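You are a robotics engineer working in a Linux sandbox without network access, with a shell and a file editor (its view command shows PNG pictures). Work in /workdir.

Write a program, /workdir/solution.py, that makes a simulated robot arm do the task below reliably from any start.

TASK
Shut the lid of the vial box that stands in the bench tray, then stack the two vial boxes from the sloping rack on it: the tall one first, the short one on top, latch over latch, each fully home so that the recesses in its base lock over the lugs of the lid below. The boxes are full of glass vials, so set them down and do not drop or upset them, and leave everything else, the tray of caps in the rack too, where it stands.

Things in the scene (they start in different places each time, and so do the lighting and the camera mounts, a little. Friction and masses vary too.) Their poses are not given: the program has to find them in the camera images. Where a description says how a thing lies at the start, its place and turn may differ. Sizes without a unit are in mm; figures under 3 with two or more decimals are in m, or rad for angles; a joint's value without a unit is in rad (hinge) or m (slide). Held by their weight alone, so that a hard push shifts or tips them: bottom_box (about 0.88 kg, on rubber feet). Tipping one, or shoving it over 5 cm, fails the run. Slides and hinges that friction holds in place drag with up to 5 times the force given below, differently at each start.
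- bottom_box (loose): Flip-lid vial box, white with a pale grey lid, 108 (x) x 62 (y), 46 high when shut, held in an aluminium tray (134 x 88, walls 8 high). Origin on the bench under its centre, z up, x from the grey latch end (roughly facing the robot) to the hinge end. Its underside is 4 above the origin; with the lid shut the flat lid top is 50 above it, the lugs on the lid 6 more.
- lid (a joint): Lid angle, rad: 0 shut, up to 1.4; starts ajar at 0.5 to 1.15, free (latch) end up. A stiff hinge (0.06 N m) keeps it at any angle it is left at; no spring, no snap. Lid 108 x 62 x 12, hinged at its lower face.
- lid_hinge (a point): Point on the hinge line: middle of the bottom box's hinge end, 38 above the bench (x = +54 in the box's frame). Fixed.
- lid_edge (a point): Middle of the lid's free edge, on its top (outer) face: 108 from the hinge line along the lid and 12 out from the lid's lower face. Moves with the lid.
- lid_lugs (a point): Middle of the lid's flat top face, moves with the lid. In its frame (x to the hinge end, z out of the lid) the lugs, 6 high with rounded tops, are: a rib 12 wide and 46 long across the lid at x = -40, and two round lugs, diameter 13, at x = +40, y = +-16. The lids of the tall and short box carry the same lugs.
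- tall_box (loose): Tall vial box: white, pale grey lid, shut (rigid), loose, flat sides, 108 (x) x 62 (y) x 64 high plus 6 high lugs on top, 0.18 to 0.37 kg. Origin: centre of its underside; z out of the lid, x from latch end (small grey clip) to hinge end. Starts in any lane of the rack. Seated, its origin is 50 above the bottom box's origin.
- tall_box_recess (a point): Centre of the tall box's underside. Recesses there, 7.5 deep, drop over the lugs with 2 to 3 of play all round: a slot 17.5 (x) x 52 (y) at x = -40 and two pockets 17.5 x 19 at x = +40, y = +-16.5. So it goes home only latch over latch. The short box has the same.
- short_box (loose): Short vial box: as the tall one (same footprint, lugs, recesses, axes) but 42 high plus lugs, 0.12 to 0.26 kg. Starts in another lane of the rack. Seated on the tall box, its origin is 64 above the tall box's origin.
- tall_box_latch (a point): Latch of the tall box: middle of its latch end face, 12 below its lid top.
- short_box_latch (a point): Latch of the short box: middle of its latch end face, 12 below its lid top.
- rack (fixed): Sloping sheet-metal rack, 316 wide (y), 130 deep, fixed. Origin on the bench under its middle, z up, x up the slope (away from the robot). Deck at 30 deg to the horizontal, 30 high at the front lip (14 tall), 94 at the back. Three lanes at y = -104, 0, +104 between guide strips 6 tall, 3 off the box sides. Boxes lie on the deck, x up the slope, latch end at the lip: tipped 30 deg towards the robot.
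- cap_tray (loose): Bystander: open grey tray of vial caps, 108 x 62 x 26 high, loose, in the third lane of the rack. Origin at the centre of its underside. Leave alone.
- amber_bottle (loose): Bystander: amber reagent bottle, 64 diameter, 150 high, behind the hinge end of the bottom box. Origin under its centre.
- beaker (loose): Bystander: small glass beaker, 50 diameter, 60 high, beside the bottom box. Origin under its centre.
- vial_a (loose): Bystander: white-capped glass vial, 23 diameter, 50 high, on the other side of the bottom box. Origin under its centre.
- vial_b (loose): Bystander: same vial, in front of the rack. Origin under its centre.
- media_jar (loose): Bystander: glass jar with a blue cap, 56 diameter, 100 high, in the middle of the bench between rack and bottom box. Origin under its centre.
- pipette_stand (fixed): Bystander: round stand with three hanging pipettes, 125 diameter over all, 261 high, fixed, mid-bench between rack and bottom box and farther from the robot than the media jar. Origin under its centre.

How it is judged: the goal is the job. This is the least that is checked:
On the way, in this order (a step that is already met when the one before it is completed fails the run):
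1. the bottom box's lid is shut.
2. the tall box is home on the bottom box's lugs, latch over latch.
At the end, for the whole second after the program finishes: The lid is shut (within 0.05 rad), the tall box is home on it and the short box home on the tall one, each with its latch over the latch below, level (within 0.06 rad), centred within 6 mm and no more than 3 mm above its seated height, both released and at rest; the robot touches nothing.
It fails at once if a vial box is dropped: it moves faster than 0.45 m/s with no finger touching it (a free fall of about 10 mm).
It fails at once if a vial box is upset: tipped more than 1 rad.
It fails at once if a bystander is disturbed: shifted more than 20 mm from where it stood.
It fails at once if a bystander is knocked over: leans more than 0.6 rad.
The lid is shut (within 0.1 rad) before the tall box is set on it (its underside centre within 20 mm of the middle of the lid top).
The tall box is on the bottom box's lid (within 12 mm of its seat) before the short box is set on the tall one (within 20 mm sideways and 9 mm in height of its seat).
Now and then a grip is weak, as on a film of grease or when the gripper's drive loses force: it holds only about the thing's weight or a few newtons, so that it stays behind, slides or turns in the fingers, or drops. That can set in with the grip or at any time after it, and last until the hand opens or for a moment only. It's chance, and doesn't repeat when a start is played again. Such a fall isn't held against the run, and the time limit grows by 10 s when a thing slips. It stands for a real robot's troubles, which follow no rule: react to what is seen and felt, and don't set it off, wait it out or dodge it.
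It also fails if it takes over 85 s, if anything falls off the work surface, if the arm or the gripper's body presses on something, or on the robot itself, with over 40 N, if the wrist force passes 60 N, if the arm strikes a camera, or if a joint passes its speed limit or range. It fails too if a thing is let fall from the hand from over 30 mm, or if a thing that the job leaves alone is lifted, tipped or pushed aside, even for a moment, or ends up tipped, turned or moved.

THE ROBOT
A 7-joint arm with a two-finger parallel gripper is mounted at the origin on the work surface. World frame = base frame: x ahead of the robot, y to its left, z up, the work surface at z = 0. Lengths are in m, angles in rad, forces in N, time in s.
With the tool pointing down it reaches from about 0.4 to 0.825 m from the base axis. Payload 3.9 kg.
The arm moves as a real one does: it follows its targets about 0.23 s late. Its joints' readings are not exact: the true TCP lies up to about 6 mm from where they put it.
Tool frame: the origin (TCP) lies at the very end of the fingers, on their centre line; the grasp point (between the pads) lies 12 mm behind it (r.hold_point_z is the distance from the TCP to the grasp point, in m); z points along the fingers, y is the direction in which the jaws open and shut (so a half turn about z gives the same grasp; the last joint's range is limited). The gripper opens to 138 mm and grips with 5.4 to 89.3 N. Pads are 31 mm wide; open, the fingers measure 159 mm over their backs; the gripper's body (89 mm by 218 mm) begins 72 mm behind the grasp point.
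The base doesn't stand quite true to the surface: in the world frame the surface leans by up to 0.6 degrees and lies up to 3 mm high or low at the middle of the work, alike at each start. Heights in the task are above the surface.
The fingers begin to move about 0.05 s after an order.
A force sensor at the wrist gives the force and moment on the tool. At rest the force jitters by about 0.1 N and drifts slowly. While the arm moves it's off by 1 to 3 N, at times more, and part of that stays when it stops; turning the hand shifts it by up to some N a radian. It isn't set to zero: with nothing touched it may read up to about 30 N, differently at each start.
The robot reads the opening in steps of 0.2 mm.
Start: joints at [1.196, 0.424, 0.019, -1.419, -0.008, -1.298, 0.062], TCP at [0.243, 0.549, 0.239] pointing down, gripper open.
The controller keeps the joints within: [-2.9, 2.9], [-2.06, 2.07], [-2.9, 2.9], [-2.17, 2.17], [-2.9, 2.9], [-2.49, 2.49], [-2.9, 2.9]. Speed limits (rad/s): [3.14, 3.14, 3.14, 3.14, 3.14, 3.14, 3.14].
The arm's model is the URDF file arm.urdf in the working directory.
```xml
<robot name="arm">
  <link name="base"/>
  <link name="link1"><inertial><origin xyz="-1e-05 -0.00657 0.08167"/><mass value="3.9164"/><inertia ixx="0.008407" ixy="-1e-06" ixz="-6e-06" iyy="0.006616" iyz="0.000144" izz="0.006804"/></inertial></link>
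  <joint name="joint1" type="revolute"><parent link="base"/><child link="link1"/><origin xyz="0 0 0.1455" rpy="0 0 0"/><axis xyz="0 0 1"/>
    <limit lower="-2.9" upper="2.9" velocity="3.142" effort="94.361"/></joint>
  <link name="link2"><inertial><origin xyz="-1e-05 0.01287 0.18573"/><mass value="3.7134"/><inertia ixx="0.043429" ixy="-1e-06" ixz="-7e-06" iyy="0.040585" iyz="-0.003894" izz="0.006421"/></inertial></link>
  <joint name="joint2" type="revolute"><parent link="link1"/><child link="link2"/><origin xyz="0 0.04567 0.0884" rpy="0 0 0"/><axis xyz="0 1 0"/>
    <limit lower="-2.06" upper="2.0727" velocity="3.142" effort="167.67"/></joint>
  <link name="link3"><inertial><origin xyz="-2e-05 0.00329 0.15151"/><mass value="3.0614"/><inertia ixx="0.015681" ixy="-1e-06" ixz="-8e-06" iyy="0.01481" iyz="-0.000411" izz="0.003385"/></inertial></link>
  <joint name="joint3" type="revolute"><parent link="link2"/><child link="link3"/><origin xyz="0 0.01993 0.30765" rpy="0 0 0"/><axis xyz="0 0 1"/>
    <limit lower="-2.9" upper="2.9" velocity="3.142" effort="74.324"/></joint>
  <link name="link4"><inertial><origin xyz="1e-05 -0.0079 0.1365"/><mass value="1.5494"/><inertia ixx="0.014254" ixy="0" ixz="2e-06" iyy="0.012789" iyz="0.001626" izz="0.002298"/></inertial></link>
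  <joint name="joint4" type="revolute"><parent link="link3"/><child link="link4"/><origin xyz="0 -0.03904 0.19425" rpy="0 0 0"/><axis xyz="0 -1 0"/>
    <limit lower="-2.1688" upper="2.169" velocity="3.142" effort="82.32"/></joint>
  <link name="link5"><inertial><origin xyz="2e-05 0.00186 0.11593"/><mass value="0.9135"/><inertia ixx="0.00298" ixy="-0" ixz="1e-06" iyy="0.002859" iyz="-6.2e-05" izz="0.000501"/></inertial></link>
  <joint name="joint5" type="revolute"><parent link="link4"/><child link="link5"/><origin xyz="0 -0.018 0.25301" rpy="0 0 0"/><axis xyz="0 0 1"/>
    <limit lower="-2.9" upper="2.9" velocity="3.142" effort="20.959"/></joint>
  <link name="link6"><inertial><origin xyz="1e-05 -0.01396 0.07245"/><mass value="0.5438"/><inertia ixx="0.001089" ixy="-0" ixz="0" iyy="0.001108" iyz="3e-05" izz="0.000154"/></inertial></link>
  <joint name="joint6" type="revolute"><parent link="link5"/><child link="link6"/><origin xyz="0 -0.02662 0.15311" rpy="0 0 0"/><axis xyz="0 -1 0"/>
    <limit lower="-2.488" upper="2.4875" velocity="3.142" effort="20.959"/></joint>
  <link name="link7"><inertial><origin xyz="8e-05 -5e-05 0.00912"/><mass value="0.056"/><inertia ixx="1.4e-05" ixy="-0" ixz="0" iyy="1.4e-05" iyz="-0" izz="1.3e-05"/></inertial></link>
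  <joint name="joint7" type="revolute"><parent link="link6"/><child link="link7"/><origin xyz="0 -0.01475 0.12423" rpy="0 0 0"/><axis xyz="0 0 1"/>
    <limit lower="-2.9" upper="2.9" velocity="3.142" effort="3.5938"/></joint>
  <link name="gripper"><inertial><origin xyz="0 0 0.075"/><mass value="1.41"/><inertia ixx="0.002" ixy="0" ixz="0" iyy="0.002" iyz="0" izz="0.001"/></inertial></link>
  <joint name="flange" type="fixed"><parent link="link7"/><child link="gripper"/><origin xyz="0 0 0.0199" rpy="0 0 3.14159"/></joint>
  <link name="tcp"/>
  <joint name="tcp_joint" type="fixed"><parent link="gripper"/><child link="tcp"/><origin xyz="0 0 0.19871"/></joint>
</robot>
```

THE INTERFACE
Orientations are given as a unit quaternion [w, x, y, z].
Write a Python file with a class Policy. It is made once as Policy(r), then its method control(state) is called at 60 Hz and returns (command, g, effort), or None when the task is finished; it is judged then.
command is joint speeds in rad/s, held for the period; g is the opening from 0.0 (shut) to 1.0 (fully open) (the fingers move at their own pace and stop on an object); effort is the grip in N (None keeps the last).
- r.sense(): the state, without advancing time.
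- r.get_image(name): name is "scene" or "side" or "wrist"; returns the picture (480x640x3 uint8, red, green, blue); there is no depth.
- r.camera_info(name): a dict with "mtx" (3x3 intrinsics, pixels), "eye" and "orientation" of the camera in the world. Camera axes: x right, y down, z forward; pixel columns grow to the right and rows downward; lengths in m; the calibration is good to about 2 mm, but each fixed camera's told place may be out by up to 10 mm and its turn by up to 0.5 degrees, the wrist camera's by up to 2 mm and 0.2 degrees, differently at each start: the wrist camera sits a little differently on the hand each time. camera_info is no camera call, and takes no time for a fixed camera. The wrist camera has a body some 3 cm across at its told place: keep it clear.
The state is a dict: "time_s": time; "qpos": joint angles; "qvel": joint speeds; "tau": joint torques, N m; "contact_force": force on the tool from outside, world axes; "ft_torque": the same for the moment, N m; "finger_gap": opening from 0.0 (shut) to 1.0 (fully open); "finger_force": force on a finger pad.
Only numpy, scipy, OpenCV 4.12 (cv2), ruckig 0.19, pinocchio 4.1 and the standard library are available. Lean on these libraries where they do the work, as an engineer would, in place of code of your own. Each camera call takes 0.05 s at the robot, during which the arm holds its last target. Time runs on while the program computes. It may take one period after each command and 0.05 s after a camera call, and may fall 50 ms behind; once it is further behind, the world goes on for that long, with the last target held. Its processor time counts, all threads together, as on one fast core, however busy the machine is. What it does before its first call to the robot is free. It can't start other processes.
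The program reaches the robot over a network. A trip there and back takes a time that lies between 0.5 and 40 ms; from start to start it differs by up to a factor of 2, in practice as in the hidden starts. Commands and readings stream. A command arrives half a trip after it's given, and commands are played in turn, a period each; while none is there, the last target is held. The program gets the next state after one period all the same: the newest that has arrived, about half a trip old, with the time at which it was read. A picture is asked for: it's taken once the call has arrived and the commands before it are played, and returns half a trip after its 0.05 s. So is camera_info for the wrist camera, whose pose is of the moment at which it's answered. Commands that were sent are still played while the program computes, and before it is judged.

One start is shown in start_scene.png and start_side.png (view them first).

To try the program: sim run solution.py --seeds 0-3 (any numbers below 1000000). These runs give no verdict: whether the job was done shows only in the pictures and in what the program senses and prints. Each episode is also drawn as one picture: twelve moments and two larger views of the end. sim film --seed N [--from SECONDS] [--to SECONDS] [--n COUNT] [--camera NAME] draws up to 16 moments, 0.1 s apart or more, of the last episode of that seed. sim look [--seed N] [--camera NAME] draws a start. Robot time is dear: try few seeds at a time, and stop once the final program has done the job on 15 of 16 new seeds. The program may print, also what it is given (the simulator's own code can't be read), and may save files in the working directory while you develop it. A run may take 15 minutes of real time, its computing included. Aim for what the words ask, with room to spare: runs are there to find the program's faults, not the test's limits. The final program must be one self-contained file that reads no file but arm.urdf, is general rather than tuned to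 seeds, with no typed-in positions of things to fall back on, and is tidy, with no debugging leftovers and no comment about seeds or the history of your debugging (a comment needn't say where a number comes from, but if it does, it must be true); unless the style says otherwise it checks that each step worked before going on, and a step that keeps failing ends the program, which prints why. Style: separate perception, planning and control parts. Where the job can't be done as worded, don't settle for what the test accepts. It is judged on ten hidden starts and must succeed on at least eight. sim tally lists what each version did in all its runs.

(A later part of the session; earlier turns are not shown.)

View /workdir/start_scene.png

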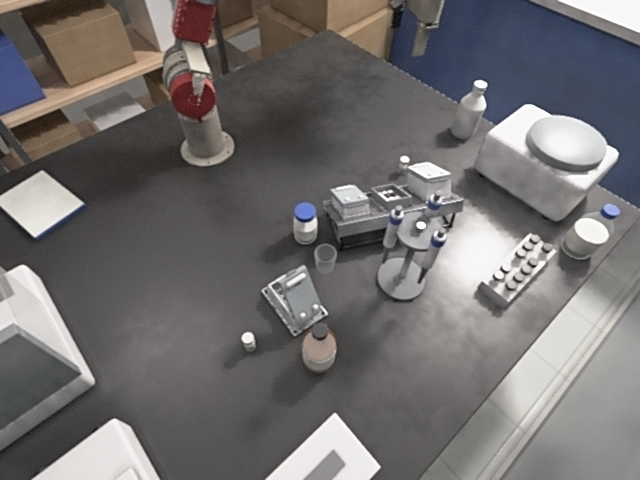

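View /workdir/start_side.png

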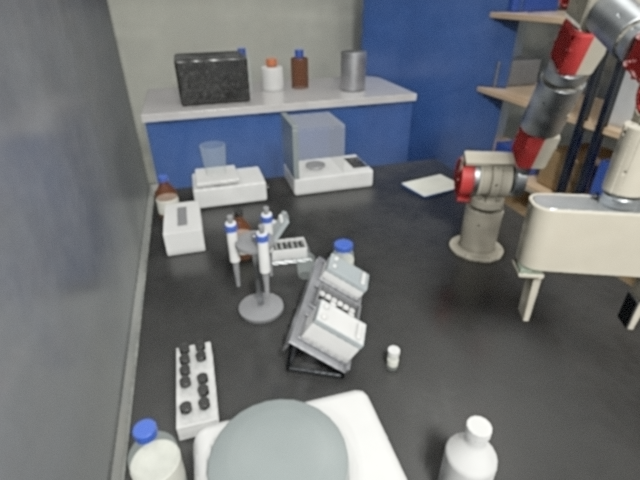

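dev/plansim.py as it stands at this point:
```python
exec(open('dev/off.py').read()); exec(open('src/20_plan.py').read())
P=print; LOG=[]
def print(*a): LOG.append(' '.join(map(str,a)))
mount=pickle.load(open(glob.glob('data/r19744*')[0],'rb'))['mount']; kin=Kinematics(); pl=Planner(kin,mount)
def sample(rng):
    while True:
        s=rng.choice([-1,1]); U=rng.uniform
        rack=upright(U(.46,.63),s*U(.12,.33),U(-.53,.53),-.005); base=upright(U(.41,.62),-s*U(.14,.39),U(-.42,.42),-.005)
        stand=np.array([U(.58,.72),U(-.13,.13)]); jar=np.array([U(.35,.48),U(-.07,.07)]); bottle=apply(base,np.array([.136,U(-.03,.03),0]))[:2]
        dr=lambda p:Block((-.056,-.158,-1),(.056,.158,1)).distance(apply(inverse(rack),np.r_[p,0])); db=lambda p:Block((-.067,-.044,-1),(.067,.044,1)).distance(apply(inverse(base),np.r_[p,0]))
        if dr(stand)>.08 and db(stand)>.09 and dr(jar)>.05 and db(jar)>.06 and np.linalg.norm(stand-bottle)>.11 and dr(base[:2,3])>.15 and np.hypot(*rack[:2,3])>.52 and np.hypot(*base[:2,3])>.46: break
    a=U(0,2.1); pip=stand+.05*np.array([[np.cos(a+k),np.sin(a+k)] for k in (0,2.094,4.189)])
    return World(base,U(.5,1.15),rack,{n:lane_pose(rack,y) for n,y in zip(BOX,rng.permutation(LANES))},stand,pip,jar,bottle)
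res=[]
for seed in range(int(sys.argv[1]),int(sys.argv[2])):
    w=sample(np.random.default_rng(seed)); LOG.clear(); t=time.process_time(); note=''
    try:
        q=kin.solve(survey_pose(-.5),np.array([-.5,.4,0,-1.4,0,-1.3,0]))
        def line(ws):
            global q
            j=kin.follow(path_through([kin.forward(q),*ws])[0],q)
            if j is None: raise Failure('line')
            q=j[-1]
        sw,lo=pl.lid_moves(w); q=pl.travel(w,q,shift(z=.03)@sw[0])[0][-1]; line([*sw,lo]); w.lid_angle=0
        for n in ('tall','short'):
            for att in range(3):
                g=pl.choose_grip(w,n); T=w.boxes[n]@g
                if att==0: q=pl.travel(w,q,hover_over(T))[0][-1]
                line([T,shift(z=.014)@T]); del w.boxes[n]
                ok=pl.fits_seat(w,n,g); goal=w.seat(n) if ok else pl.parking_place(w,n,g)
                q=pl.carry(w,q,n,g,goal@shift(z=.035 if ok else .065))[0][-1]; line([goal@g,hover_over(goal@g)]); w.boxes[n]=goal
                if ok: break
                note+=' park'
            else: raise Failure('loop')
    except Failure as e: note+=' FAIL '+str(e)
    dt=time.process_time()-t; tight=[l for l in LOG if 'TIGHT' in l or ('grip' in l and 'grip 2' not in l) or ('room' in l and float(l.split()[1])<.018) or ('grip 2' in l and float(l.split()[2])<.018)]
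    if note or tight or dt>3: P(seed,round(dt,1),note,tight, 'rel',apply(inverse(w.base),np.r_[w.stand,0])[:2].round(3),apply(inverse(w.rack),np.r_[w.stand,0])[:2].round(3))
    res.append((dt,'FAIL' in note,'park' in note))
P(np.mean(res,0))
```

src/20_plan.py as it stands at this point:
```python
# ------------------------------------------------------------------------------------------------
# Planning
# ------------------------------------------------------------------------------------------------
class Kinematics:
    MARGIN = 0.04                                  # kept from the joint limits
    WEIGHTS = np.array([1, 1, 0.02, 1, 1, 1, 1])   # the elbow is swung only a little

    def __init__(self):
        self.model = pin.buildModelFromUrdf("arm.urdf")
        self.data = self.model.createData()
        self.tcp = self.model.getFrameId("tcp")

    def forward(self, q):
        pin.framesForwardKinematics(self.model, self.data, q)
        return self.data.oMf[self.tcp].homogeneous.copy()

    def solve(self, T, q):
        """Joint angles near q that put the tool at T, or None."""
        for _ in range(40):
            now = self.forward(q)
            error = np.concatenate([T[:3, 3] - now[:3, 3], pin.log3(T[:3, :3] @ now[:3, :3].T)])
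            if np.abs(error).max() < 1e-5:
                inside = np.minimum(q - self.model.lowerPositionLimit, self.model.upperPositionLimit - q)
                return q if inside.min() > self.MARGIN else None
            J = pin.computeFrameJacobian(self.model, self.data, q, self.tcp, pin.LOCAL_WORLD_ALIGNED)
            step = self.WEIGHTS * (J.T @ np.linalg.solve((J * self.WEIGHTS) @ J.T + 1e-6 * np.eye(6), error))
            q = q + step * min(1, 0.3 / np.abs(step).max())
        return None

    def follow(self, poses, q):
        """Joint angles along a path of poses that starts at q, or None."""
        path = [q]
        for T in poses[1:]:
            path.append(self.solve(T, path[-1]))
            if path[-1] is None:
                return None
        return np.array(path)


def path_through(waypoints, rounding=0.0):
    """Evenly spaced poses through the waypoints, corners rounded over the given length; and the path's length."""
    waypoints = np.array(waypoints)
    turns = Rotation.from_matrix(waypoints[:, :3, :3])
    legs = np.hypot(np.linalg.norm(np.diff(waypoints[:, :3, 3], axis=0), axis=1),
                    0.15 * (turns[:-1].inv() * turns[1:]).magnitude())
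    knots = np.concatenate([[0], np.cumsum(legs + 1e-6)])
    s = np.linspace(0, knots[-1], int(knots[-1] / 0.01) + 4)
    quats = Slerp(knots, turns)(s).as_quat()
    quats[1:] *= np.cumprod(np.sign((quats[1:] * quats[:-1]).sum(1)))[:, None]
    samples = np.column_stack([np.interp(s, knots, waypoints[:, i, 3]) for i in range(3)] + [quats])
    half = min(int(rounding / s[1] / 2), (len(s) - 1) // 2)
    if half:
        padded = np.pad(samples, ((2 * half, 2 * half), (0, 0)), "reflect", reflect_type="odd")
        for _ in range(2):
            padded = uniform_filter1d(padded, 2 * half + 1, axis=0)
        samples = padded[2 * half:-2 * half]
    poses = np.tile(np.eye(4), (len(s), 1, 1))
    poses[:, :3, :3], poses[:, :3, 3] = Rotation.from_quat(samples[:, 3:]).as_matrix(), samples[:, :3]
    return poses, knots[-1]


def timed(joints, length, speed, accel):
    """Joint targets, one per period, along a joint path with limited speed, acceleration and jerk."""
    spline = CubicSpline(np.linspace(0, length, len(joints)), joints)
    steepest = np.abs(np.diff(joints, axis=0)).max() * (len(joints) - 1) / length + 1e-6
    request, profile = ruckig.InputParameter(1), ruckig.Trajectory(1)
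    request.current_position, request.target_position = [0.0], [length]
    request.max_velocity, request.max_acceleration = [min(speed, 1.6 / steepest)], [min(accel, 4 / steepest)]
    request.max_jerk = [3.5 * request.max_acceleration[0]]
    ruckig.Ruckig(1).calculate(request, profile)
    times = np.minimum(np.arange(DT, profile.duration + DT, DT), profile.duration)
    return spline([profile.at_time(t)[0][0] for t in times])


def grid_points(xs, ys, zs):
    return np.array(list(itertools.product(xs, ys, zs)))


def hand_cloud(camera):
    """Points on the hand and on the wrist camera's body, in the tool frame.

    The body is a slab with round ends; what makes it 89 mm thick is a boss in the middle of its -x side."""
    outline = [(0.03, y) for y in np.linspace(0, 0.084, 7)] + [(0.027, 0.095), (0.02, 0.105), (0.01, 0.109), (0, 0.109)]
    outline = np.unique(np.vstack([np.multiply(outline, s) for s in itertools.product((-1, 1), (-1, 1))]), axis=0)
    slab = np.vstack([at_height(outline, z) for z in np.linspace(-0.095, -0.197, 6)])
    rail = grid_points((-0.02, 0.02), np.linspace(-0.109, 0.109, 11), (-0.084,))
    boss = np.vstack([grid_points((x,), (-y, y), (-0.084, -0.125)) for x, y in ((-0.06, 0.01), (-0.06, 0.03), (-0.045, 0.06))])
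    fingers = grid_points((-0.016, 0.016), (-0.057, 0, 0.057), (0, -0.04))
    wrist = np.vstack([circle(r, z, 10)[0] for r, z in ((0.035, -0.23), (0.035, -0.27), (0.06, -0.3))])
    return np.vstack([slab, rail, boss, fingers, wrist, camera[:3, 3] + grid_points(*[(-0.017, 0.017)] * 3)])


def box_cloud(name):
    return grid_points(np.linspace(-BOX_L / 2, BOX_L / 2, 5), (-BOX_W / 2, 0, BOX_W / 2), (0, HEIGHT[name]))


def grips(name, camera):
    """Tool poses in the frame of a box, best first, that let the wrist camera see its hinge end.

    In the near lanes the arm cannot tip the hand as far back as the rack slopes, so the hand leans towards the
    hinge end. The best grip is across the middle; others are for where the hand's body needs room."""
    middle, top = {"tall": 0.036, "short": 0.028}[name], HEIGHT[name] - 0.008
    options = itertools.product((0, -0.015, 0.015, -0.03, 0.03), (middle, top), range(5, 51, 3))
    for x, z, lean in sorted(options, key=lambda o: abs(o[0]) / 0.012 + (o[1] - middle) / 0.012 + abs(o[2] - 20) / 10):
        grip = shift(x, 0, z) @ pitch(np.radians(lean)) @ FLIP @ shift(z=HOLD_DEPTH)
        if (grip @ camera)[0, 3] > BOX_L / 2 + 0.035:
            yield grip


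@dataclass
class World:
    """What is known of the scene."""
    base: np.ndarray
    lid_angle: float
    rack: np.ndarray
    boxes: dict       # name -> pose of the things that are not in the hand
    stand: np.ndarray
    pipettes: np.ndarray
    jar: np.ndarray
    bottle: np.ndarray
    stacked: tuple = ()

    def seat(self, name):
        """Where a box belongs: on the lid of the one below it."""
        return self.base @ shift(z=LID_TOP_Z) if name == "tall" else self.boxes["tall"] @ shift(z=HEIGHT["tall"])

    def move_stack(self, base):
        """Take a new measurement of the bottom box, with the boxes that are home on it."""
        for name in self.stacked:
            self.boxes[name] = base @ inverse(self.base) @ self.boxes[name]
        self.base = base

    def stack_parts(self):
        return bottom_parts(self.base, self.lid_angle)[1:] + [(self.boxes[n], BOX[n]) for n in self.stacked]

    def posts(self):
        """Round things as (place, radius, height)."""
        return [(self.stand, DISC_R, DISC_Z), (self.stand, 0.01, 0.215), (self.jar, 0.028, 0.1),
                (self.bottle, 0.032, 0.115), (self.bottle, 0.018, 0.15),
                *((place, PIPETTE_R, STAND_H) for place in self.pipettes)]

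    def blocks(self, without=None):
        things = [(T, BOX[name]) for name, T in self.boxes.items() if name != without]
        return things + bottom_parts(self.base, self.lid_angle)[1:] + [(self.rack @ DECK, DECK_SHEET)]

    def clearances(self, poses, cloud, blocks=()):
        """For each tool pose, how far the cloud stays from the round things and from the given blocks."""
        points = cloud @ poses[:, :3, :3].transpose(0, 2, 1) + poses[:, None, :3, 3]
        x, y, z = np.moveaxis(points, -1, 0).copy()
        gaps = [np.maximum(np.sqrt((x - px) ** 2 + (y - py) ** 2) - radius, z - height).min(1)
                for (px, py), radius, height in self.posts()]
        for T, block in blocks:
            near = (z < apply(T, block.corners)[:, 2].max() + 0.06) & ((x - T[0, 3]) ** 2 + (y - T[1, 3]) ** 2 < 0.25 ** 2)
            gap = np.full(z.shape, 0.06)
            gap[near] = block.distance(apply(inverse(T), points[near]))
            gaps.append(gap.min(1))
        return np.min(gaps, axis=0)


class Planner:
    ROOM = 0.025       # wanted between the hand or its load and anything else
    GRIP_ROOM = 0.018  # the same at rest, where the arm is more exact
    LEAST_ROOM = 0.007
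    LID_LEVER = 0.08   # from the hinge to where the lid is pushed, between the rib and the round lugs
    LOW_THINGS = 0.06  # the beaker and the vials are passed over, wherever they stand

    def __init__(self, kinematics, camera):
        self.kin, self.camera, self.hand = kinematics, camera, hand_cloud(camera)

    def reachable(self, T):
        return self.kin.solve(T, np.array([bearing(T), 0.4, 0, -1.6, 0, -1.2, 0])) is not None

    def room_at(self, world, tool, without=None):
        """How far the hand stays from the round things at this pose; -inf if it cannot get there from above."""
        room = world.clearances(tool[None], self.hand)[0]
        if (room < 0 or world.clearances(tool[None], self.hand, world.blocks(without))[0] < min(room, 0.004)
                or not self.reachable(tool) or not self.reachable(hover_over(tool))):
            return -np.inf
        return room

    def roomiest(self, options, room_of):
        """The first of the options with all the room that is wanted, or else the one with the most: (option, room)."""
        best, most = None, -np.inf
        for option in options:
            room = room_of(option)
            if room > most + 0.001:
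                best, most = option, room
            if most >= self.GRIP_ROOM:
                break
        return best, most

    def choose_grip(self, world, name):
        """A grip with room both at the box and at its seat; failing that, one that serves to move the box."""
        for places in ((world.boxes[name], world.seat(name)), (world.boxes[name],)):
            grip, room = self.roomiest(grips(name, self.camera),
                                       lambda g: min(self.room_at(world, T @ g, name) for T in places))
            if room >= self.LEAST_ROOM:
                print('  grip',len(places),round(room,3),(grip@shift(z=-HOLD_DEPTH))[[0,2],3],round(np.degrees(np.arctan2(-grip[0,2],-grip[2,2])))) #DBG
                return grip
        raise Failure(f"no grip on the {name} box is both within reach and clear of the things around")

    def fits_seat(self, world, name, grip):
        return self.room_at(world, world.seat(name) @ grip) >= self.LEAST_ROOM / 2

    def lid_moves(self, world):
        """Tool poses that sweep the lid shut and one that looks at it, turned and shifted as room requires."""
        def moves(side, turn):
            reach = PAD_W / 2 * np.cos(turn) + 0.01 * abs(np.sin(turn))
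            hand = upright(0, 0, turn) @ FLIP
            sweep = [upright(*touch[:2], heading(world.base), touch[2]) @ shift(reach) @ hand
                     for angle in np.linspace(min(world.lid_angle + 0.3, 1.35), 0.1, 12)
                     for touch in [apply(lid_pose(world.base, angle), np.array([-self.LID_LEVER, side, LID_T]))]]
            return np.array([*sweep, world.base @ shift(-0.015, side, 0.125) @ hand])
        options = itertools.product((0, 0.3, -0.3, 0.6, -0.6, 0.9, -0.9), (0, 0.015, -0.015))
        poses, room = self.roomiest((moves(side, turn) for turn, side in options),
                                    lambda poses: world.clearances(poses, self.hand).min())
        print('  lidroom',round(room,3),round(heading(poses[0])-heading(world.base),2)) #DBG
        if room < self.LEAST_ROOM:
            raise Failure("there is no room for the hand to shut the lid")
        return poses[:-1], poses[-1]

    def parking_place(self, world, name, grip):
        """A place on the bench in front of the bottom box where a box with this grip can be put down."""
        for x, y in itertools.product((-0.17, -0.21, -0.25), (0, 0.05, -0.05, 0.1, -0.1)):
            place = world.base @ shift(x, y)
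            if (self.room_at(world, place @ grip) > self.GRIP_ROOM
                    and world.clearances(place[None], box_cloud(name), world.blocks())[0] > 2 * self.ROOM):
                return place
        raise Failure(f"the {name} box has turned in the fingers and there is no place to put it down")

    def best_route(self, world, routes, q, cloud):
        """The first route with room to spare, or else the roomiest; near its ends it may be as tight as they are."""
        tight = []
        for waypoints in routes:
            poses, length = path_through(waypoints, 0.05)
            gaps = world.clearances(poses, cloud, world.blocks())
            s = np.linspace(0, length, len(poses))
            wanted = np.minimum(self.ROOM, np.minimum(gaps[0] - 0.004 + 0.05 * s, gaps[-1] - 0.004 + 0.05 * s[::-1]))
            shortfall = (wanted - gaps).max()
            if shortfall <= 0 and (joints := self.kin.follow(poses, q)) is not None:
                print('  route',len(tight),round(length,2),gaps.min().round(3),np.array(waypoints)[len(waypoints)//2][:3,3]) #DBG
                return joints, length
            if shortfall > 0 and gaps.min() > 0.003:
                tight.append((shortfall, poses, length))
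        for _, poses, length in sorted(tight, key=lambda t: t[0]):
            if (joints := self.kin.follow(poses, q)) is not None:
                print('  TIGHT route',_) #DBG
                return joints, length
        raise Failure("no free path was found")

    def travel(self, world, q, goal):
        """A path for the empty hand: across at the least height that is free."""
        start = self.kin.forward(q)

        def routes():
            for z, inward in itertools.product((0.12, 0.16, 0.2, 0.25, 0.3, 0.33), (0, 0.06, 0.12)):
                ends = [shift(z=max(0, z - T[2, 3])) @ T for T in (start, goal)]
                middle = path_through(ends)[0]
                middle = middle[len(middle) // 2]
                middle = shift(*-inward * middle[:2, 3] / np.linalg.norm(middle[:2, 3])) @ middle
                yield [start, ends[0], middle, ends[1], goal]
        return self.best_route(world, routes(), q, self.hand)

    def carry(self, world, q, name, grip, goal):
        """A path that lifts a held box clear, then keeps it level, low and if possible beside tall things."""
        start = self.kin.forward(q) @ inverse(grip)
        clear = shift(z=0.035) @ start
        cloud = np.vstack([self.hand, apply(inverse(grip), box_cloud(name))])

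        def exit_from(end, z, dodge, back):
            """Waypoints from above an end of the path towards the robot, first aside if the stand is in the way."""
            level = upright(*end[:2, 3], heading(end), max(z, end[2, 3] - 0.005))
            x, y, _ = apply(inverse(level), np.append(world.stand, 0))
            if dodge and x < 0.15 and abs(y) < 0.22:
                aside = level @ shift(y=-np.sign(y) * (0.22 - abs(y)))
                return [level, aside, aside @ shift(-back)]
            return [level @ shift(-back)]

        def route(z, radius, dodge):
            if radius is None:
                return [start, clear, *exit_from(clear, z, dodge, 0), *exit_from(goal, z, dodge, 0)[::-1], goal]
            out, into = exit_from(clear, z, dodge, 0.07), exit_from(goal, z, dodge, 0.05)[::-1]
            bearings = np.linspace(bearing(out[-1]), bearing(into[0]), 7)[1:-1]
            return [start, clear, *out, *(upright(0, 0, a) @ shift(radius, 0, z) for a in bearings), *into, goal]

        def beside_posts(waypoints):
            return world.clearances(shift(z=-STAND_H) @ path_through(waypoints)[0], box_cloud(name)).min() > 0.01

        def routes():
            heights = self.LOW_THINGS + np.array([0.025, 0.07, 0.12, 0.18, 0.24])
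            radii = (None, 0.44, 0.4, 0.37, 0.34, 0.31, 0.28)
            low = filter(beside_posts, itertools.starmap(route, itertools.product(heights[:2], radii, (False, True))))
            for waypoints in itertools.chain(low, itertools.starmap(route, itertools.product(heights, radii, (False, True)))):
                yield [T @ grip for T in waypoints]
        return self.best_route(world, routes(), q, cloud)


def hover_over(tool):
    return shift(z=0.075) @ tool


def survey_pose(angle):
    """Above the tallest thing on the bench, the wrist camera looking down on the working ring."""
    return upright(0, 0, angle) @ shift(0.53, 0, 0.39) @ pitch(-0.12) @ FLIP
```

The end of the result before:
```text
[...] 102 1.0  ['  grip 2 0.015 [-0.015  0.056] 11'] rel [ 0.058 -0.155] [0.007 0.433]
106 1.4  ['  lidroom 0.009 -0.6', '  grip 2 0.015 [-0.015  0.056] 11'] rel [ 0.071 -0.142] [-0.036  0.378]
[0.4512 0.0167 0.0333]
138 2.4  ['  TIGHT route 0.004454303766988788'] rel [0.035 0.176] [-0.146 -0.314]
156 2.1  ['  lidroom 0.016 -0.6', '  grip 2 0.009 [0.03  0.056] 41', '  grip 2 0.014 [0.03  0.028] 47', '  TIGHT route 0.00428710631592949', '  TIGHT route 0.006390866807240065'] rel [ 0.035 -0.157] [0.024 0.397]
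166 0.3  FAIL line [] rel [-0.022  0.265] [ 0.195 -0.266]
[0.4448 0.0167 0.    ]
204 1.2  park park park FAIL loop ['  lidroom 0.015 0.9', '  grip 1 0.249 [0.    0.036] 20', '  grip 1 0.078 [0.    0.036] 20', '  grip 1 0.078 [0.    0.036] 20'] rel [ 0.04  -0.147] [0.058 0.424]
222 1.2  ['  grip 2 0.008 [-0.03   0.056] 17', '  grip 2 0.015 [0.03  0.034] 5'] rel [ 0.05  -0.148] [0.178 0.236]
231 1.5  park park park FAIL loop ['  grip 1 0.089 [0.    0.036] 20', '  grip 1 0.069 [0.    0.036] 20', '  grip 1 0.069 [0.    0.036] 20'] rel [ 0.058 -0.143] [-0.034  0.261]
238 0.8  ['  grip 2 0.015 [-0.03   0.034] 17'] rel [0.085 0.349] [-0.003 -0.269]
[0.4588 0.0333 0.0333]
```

```bash
cd /workdir; python3 - <<'E'
p=open('src/20_plan.py').read()
p=p.replace('''        if (grip @ camera)[0, 3] > BOX_L / 2 + 0.035:
''','''        depth = -apply(inverse(grip), np.array([BOX_L / 2, 0, HEIGHT[name] + LUG_H]))[2]
        if (grip @ camera)[0, 3] > BOX_L / 2 + 0.035 and depth < 0.078:
''').replace("best first, that let the wrist camera see its hinge end.","best first, that keep it off the hand's body and its hinge end in view.")
p=p.replace('''        for places in ((world.boxes[name], world.seat(name)), (world.boxes[name],)):
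            grip, room = self.roomiest(grips(name, self.camera),
                                       lambda g: min(self.room_at(world, T @ g, name) for T in places))
            if room >= self.LEAST_ROOM:
                print('  grip',len(places),round(room,3),(grip@shift(z=-HOLD_DEPTH))[[0,2],3],round(np.degrees(np.arctan2(-grip[0,2],-grip[2,2])))) #DBG
                return grip
        raise Failure(f"no grip on the {name} box is both within reach and clear of the things around")
''','''        def best_for(*places):
            grip, room = self.roomiest(grips(name, self.camera),
                                       lambda g: min(self.room_at(world, T @ g, name) for T in places))
            if grip is not None: print('  grip',len(places),round(room,3),(grip@shift(z=-HOLD_DEPTH))[[0,2],3],round(np.degrees(np.arctan2(-grip[0,2],-grip[2,2])))) #DBG
            return grip if room >= self.LEAST_ROOM else None

        grip = best_for(world.boxes[name], world.seat(name))
        if grip is None and best_for(world.seat(name)) is not None:
            grip = best_for(world.boxes[name])
        if grip is None:
            raise Failure(f"no grip on the {name} box is both within reach and clear of the things around")
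        return grip
''')
open('src/20_plan.py','w').write(p)
s=open('dev/plansim.py').read().replace("except Failure as e: note+=' FAIL '+str(e)","except Failure as e:\n        import traceback; note+=' FAIL '+str(e)+str([(f.name,f.lineno) for f in traceback.extract_tb(e.__traceback__)])+f' base {w.base[:2,3]} {heading(w.base):.2f} rack {w.rack[:2,3]} {heading(w.rack):.2f} jar {w.jar} {LOG[-2:]}'")
open('dev/plansim.py','w').write(s)
E
for k in 43 54 166; do python3 dev/plansim.py $k $((k+1)); done
```

```text
43 1.1  FAIL no free path was found[('<module>', 31), ('carry', 301), ('best_route', 255)] base [ 0.4776 -0.1884] -0.41 rack [0.5962 0.2803] 0.38 jar [0.4236 0.053 ] ['  grip 1 0.011 [0.03  0.036] 50', '  route 2 0.74 0.011 [0.5487 0.0037 0.3   ]'] ['  grip 1 0.039 [0.    0.036] 20', '  grip 1 0.011 [0.03  0.036] 50'] rel [0.059 0.261] [-0.058 -0.249]
[1.1396 1.     0.    ]
54 0.9  FAIL no free path was found[('<module>', 28), ('travel', 268), ('best_route', 255)] base [ 0.6102 -0.2083] -0.39 rack [0.5093 0.2502] 0.48 jar [ 0.432  -0.0464] ['  route 7 0.98 0.012 [ 0.4634 -0.0136  0.2258]', '  grip 2 0.061 [0.    0.028] 20'] [] rel [-0.097  0.169] [-0.056 -0.27 ]
[0.9062 1.     0.    ]
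166 0.3  FAIL line[('<module>', 29), ('line', 22)] base [ 0.6079 -0.3082] -0.05 rack [0.4888 0.2681] -0.28 jar [ 0.4718 -0.0228] ['  grip 2 0.061 [0.    0.028] 20', '  route 4 0.74 0.025 [ 0.4619 -0.0592  0.25  ]'] [] rel [-0.022  0.265] [ 0.195 -0.266]
[0.2885 1.     0.    ]
```

```bash
cd /workdir; python3 - <<'E'
p=open('src/20_plan.py').read()
p=p.replace('''    MARGIN = 0.04                                  # kept from the joint limits
''','')
p=p.replace('''    def solve(self, T, q):
        """Joint angles near q that put the tool at T, or None."""''','''    def solve(self, T, q, margin=0.03):
        """Joint angles near q, the margin inside their limits, that put the tool at T; or None."""''').replace("inside.min() > self.MARGIN","inside.min() > margin")
p=p.replace("np.array([bearing(T), 0.4, 0, -1.6, 0, -1.2, 0])) is not None","np.array([bearing(T), 0.4, 0, -1.6, 0, -1.2, 0]), 0.08) is not None")
open('src/20_plan.py','w').write(p)
E
export OPENBLAS_NUM_THREADS=1; for k in 0 1 2 3; do python3 dev/plansim.py $((k*100)) $((k*100+100)) > dev/ps$k.txt & done; wait; cat dev/ps?.txt | grep 'FAIL\|^\[\|park' | cut -c1-420
```

```text
0 0.4  FAIL no grip on the tall box is both within reach and clear of the things around[('<module>', 27), ('choose_grip', 204)] base [ 0.616  -0.3114] 0.13 rack [0.5646 0.2006] 0.53 jar [0.3676 0.031 ] ['  grip 1 0.039 [0.    0.036] 20', '  grip 1 0.003 [0.03  0.036] 50'] ['  grip 1 0.039 [0.    0.036] 20', '  grip 1 0.003 [0.03  0.036] 50'] rel [0.096 0.273] [-0.019 -0.255]
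8 0.3  FAIL no grip on the tall box is both within reach and clear of the things around[('<module>', 27), ('choose_grip', 204)] base [ 0.5927 -0.2378] -0.05 rack [0.6278 0.1869] 0.31 jar [ 0.4123 -0.0362] ['  lidroom 0.022 0.9', '  route 0 0.36 0.022 [ 0.547  -0.2543  0.2588]'] [] rel [0.032 0.137] [-0.083 -0.277]
43 1.2  FAIL no free path was found[('<module>', 31), ('carry', 300), ('best_route', 254)] base [ 0.4776 -0.1884] -0.41 rack [0.5962 0.2803] 0.38 jar [0.4236 0.053 ] ['  grip 1 0.011 [0.03  0.036] 50', '  route 2 0.74 0.011 [0.5487 0.0037 0.3   ]'] ['  grip 1 0.039 [0.    0.036] 20', '  grip 1 0.011 [0.03  0.036] 50'] rel [0.059 0.261] [-0.058 -0.249]
54 1.1  FAIL no free path was found[('<module>', 28), ('travel', 267), ('best_route', 254)] base [ 0.6102 -0.2083] -0.39 rack [0.5093 0.2502] 0.48 jar [ 0.432  -0.0464] ['  route 7 0.98 0.012 [ 0.4634 -0.0136  0.2258]', '  grip 2 0.061 [0.    0.028] 20'] [] rel [-0.097  0.169] [-0.056 -0.27 ]
67 0.4  FAIL no grip on the tall box is both within reach and clear of the things around[('<module>', 27), ('choose_grip', 204)] base [ 0.5356 -0.2478] -0.16 rack [0.4816 0.2279] -0.21 jar [ 0.4686 -0.0387] ['  grip 2 0.0 [0.015 0.036] 41', '  grip 1 0.0 [0.    0.056] 5'] ['  grip 2 0.0 [0.015 0.036] 41', '  grip 1 0.0 [0.    0.056] 5'] rel [0.07  0.154] [ 0.216 -0.296]
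99 1.0  park ['  grip 2 0.006 [0.03  0.028] 47', '  grip 1 0.061 [0.    0.028] 20', '  grip 1 0.009 [0.03  0.028] 50'] rel [0.068 0.29 ] [-0.024 -0.256]
[0.4535 0.05   0.01  ]
[0.4508 0.     0.    ]
204 0.6  FAIL no grip on the tall box is both within reach and clear of the things around[('<module>', 27), ('choose_grip', 204)] base [0.5528 0.2595] 0.20 rack [ 0.5317 -0.294 ] -0.08 jar [ 0.4179 -0.0108] ['  grip 2 0.002 [-0.03   0.056] 17', '  grip 1 0.002 [-0.03   0.056] 17'] ['  lidroom 0.015 0.9', '  grip 2 0.002 [-0.03   0.056] 17', '  grip 1 0.002 [-0.03   0.056] 17'] rel [ 0.04  -0.147] [0.058 0.424]
231 0.5  FAIL no grip on the tall box is both within reach and clear of the things around[('<module>', 27), ('choose_grip', 204)] base [0.5258 0.2463] 0.11 rack [ 0.608  -0.1524] -0.10 jar [ 0.3745 -0.0117] ['  lidroom 0.023 -0.6', '  route 5 0.67 0.022 [0.3932 0.0076 0.2934]'] [] rel [ 0.058 -0.143] [-0.034  0.261]
243 0.4  FAIL no grip on the tall box is both within reach and clear of the things around[('<module>', 27), ('choose_grip', 204)] base [ 0.4709 -0.222 ] -0.08 rack [0.6093 0.2933] 0.45 jar [ 0.4427 -0.0641] ['  route 0 0.27 0.03 [ 0.5009 -0.2401  0.2626]', '  grip 1 0.039 [0.    0.036] 20'] ['  grip 1 0.039 [0.    0.036] 20'] rel [0.192 0.3  ] [-0.031 -0.242]
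262 0.4  FAIL no grip on the tall box is both within reach and clear of the things around[('<module>', 27), ('choose_grip', 204)] base [ 0.5947 -0.151 ] -0.14 rack [0.5603 0.3064] 0.31 jar [0.3564 0.0036] ['  grip 2 0.004 [-0.03   0.056] 17', '  grip 1 0.004 [-0.03   0.056] 17'] ['  grip 2 0.004 [-0.03   0.056] 17', '  grip 1 0.004 [-0.03   0.056] 17'] rel [0.049 0.144] [-0.001 -0.338]
[0.4724 0.04   0.    ]
357 2.3  park park ['  grip 2 0.003 [0.03  0.028] 32', '  grip 1 0.042 [0.    0.028] 20', '  grip 1 0.016 [0.03  0.028] 50', '  grip 2 0.0 [0.015 0.034] 41', '  grip 1 0.042 [0.    0.028] 20', '  grip 1 0.104 [0.    0.028] 47'] rel [0.153 0.128] [-0.035 -0.257]
[0.4294 0.     0.01  ]
```

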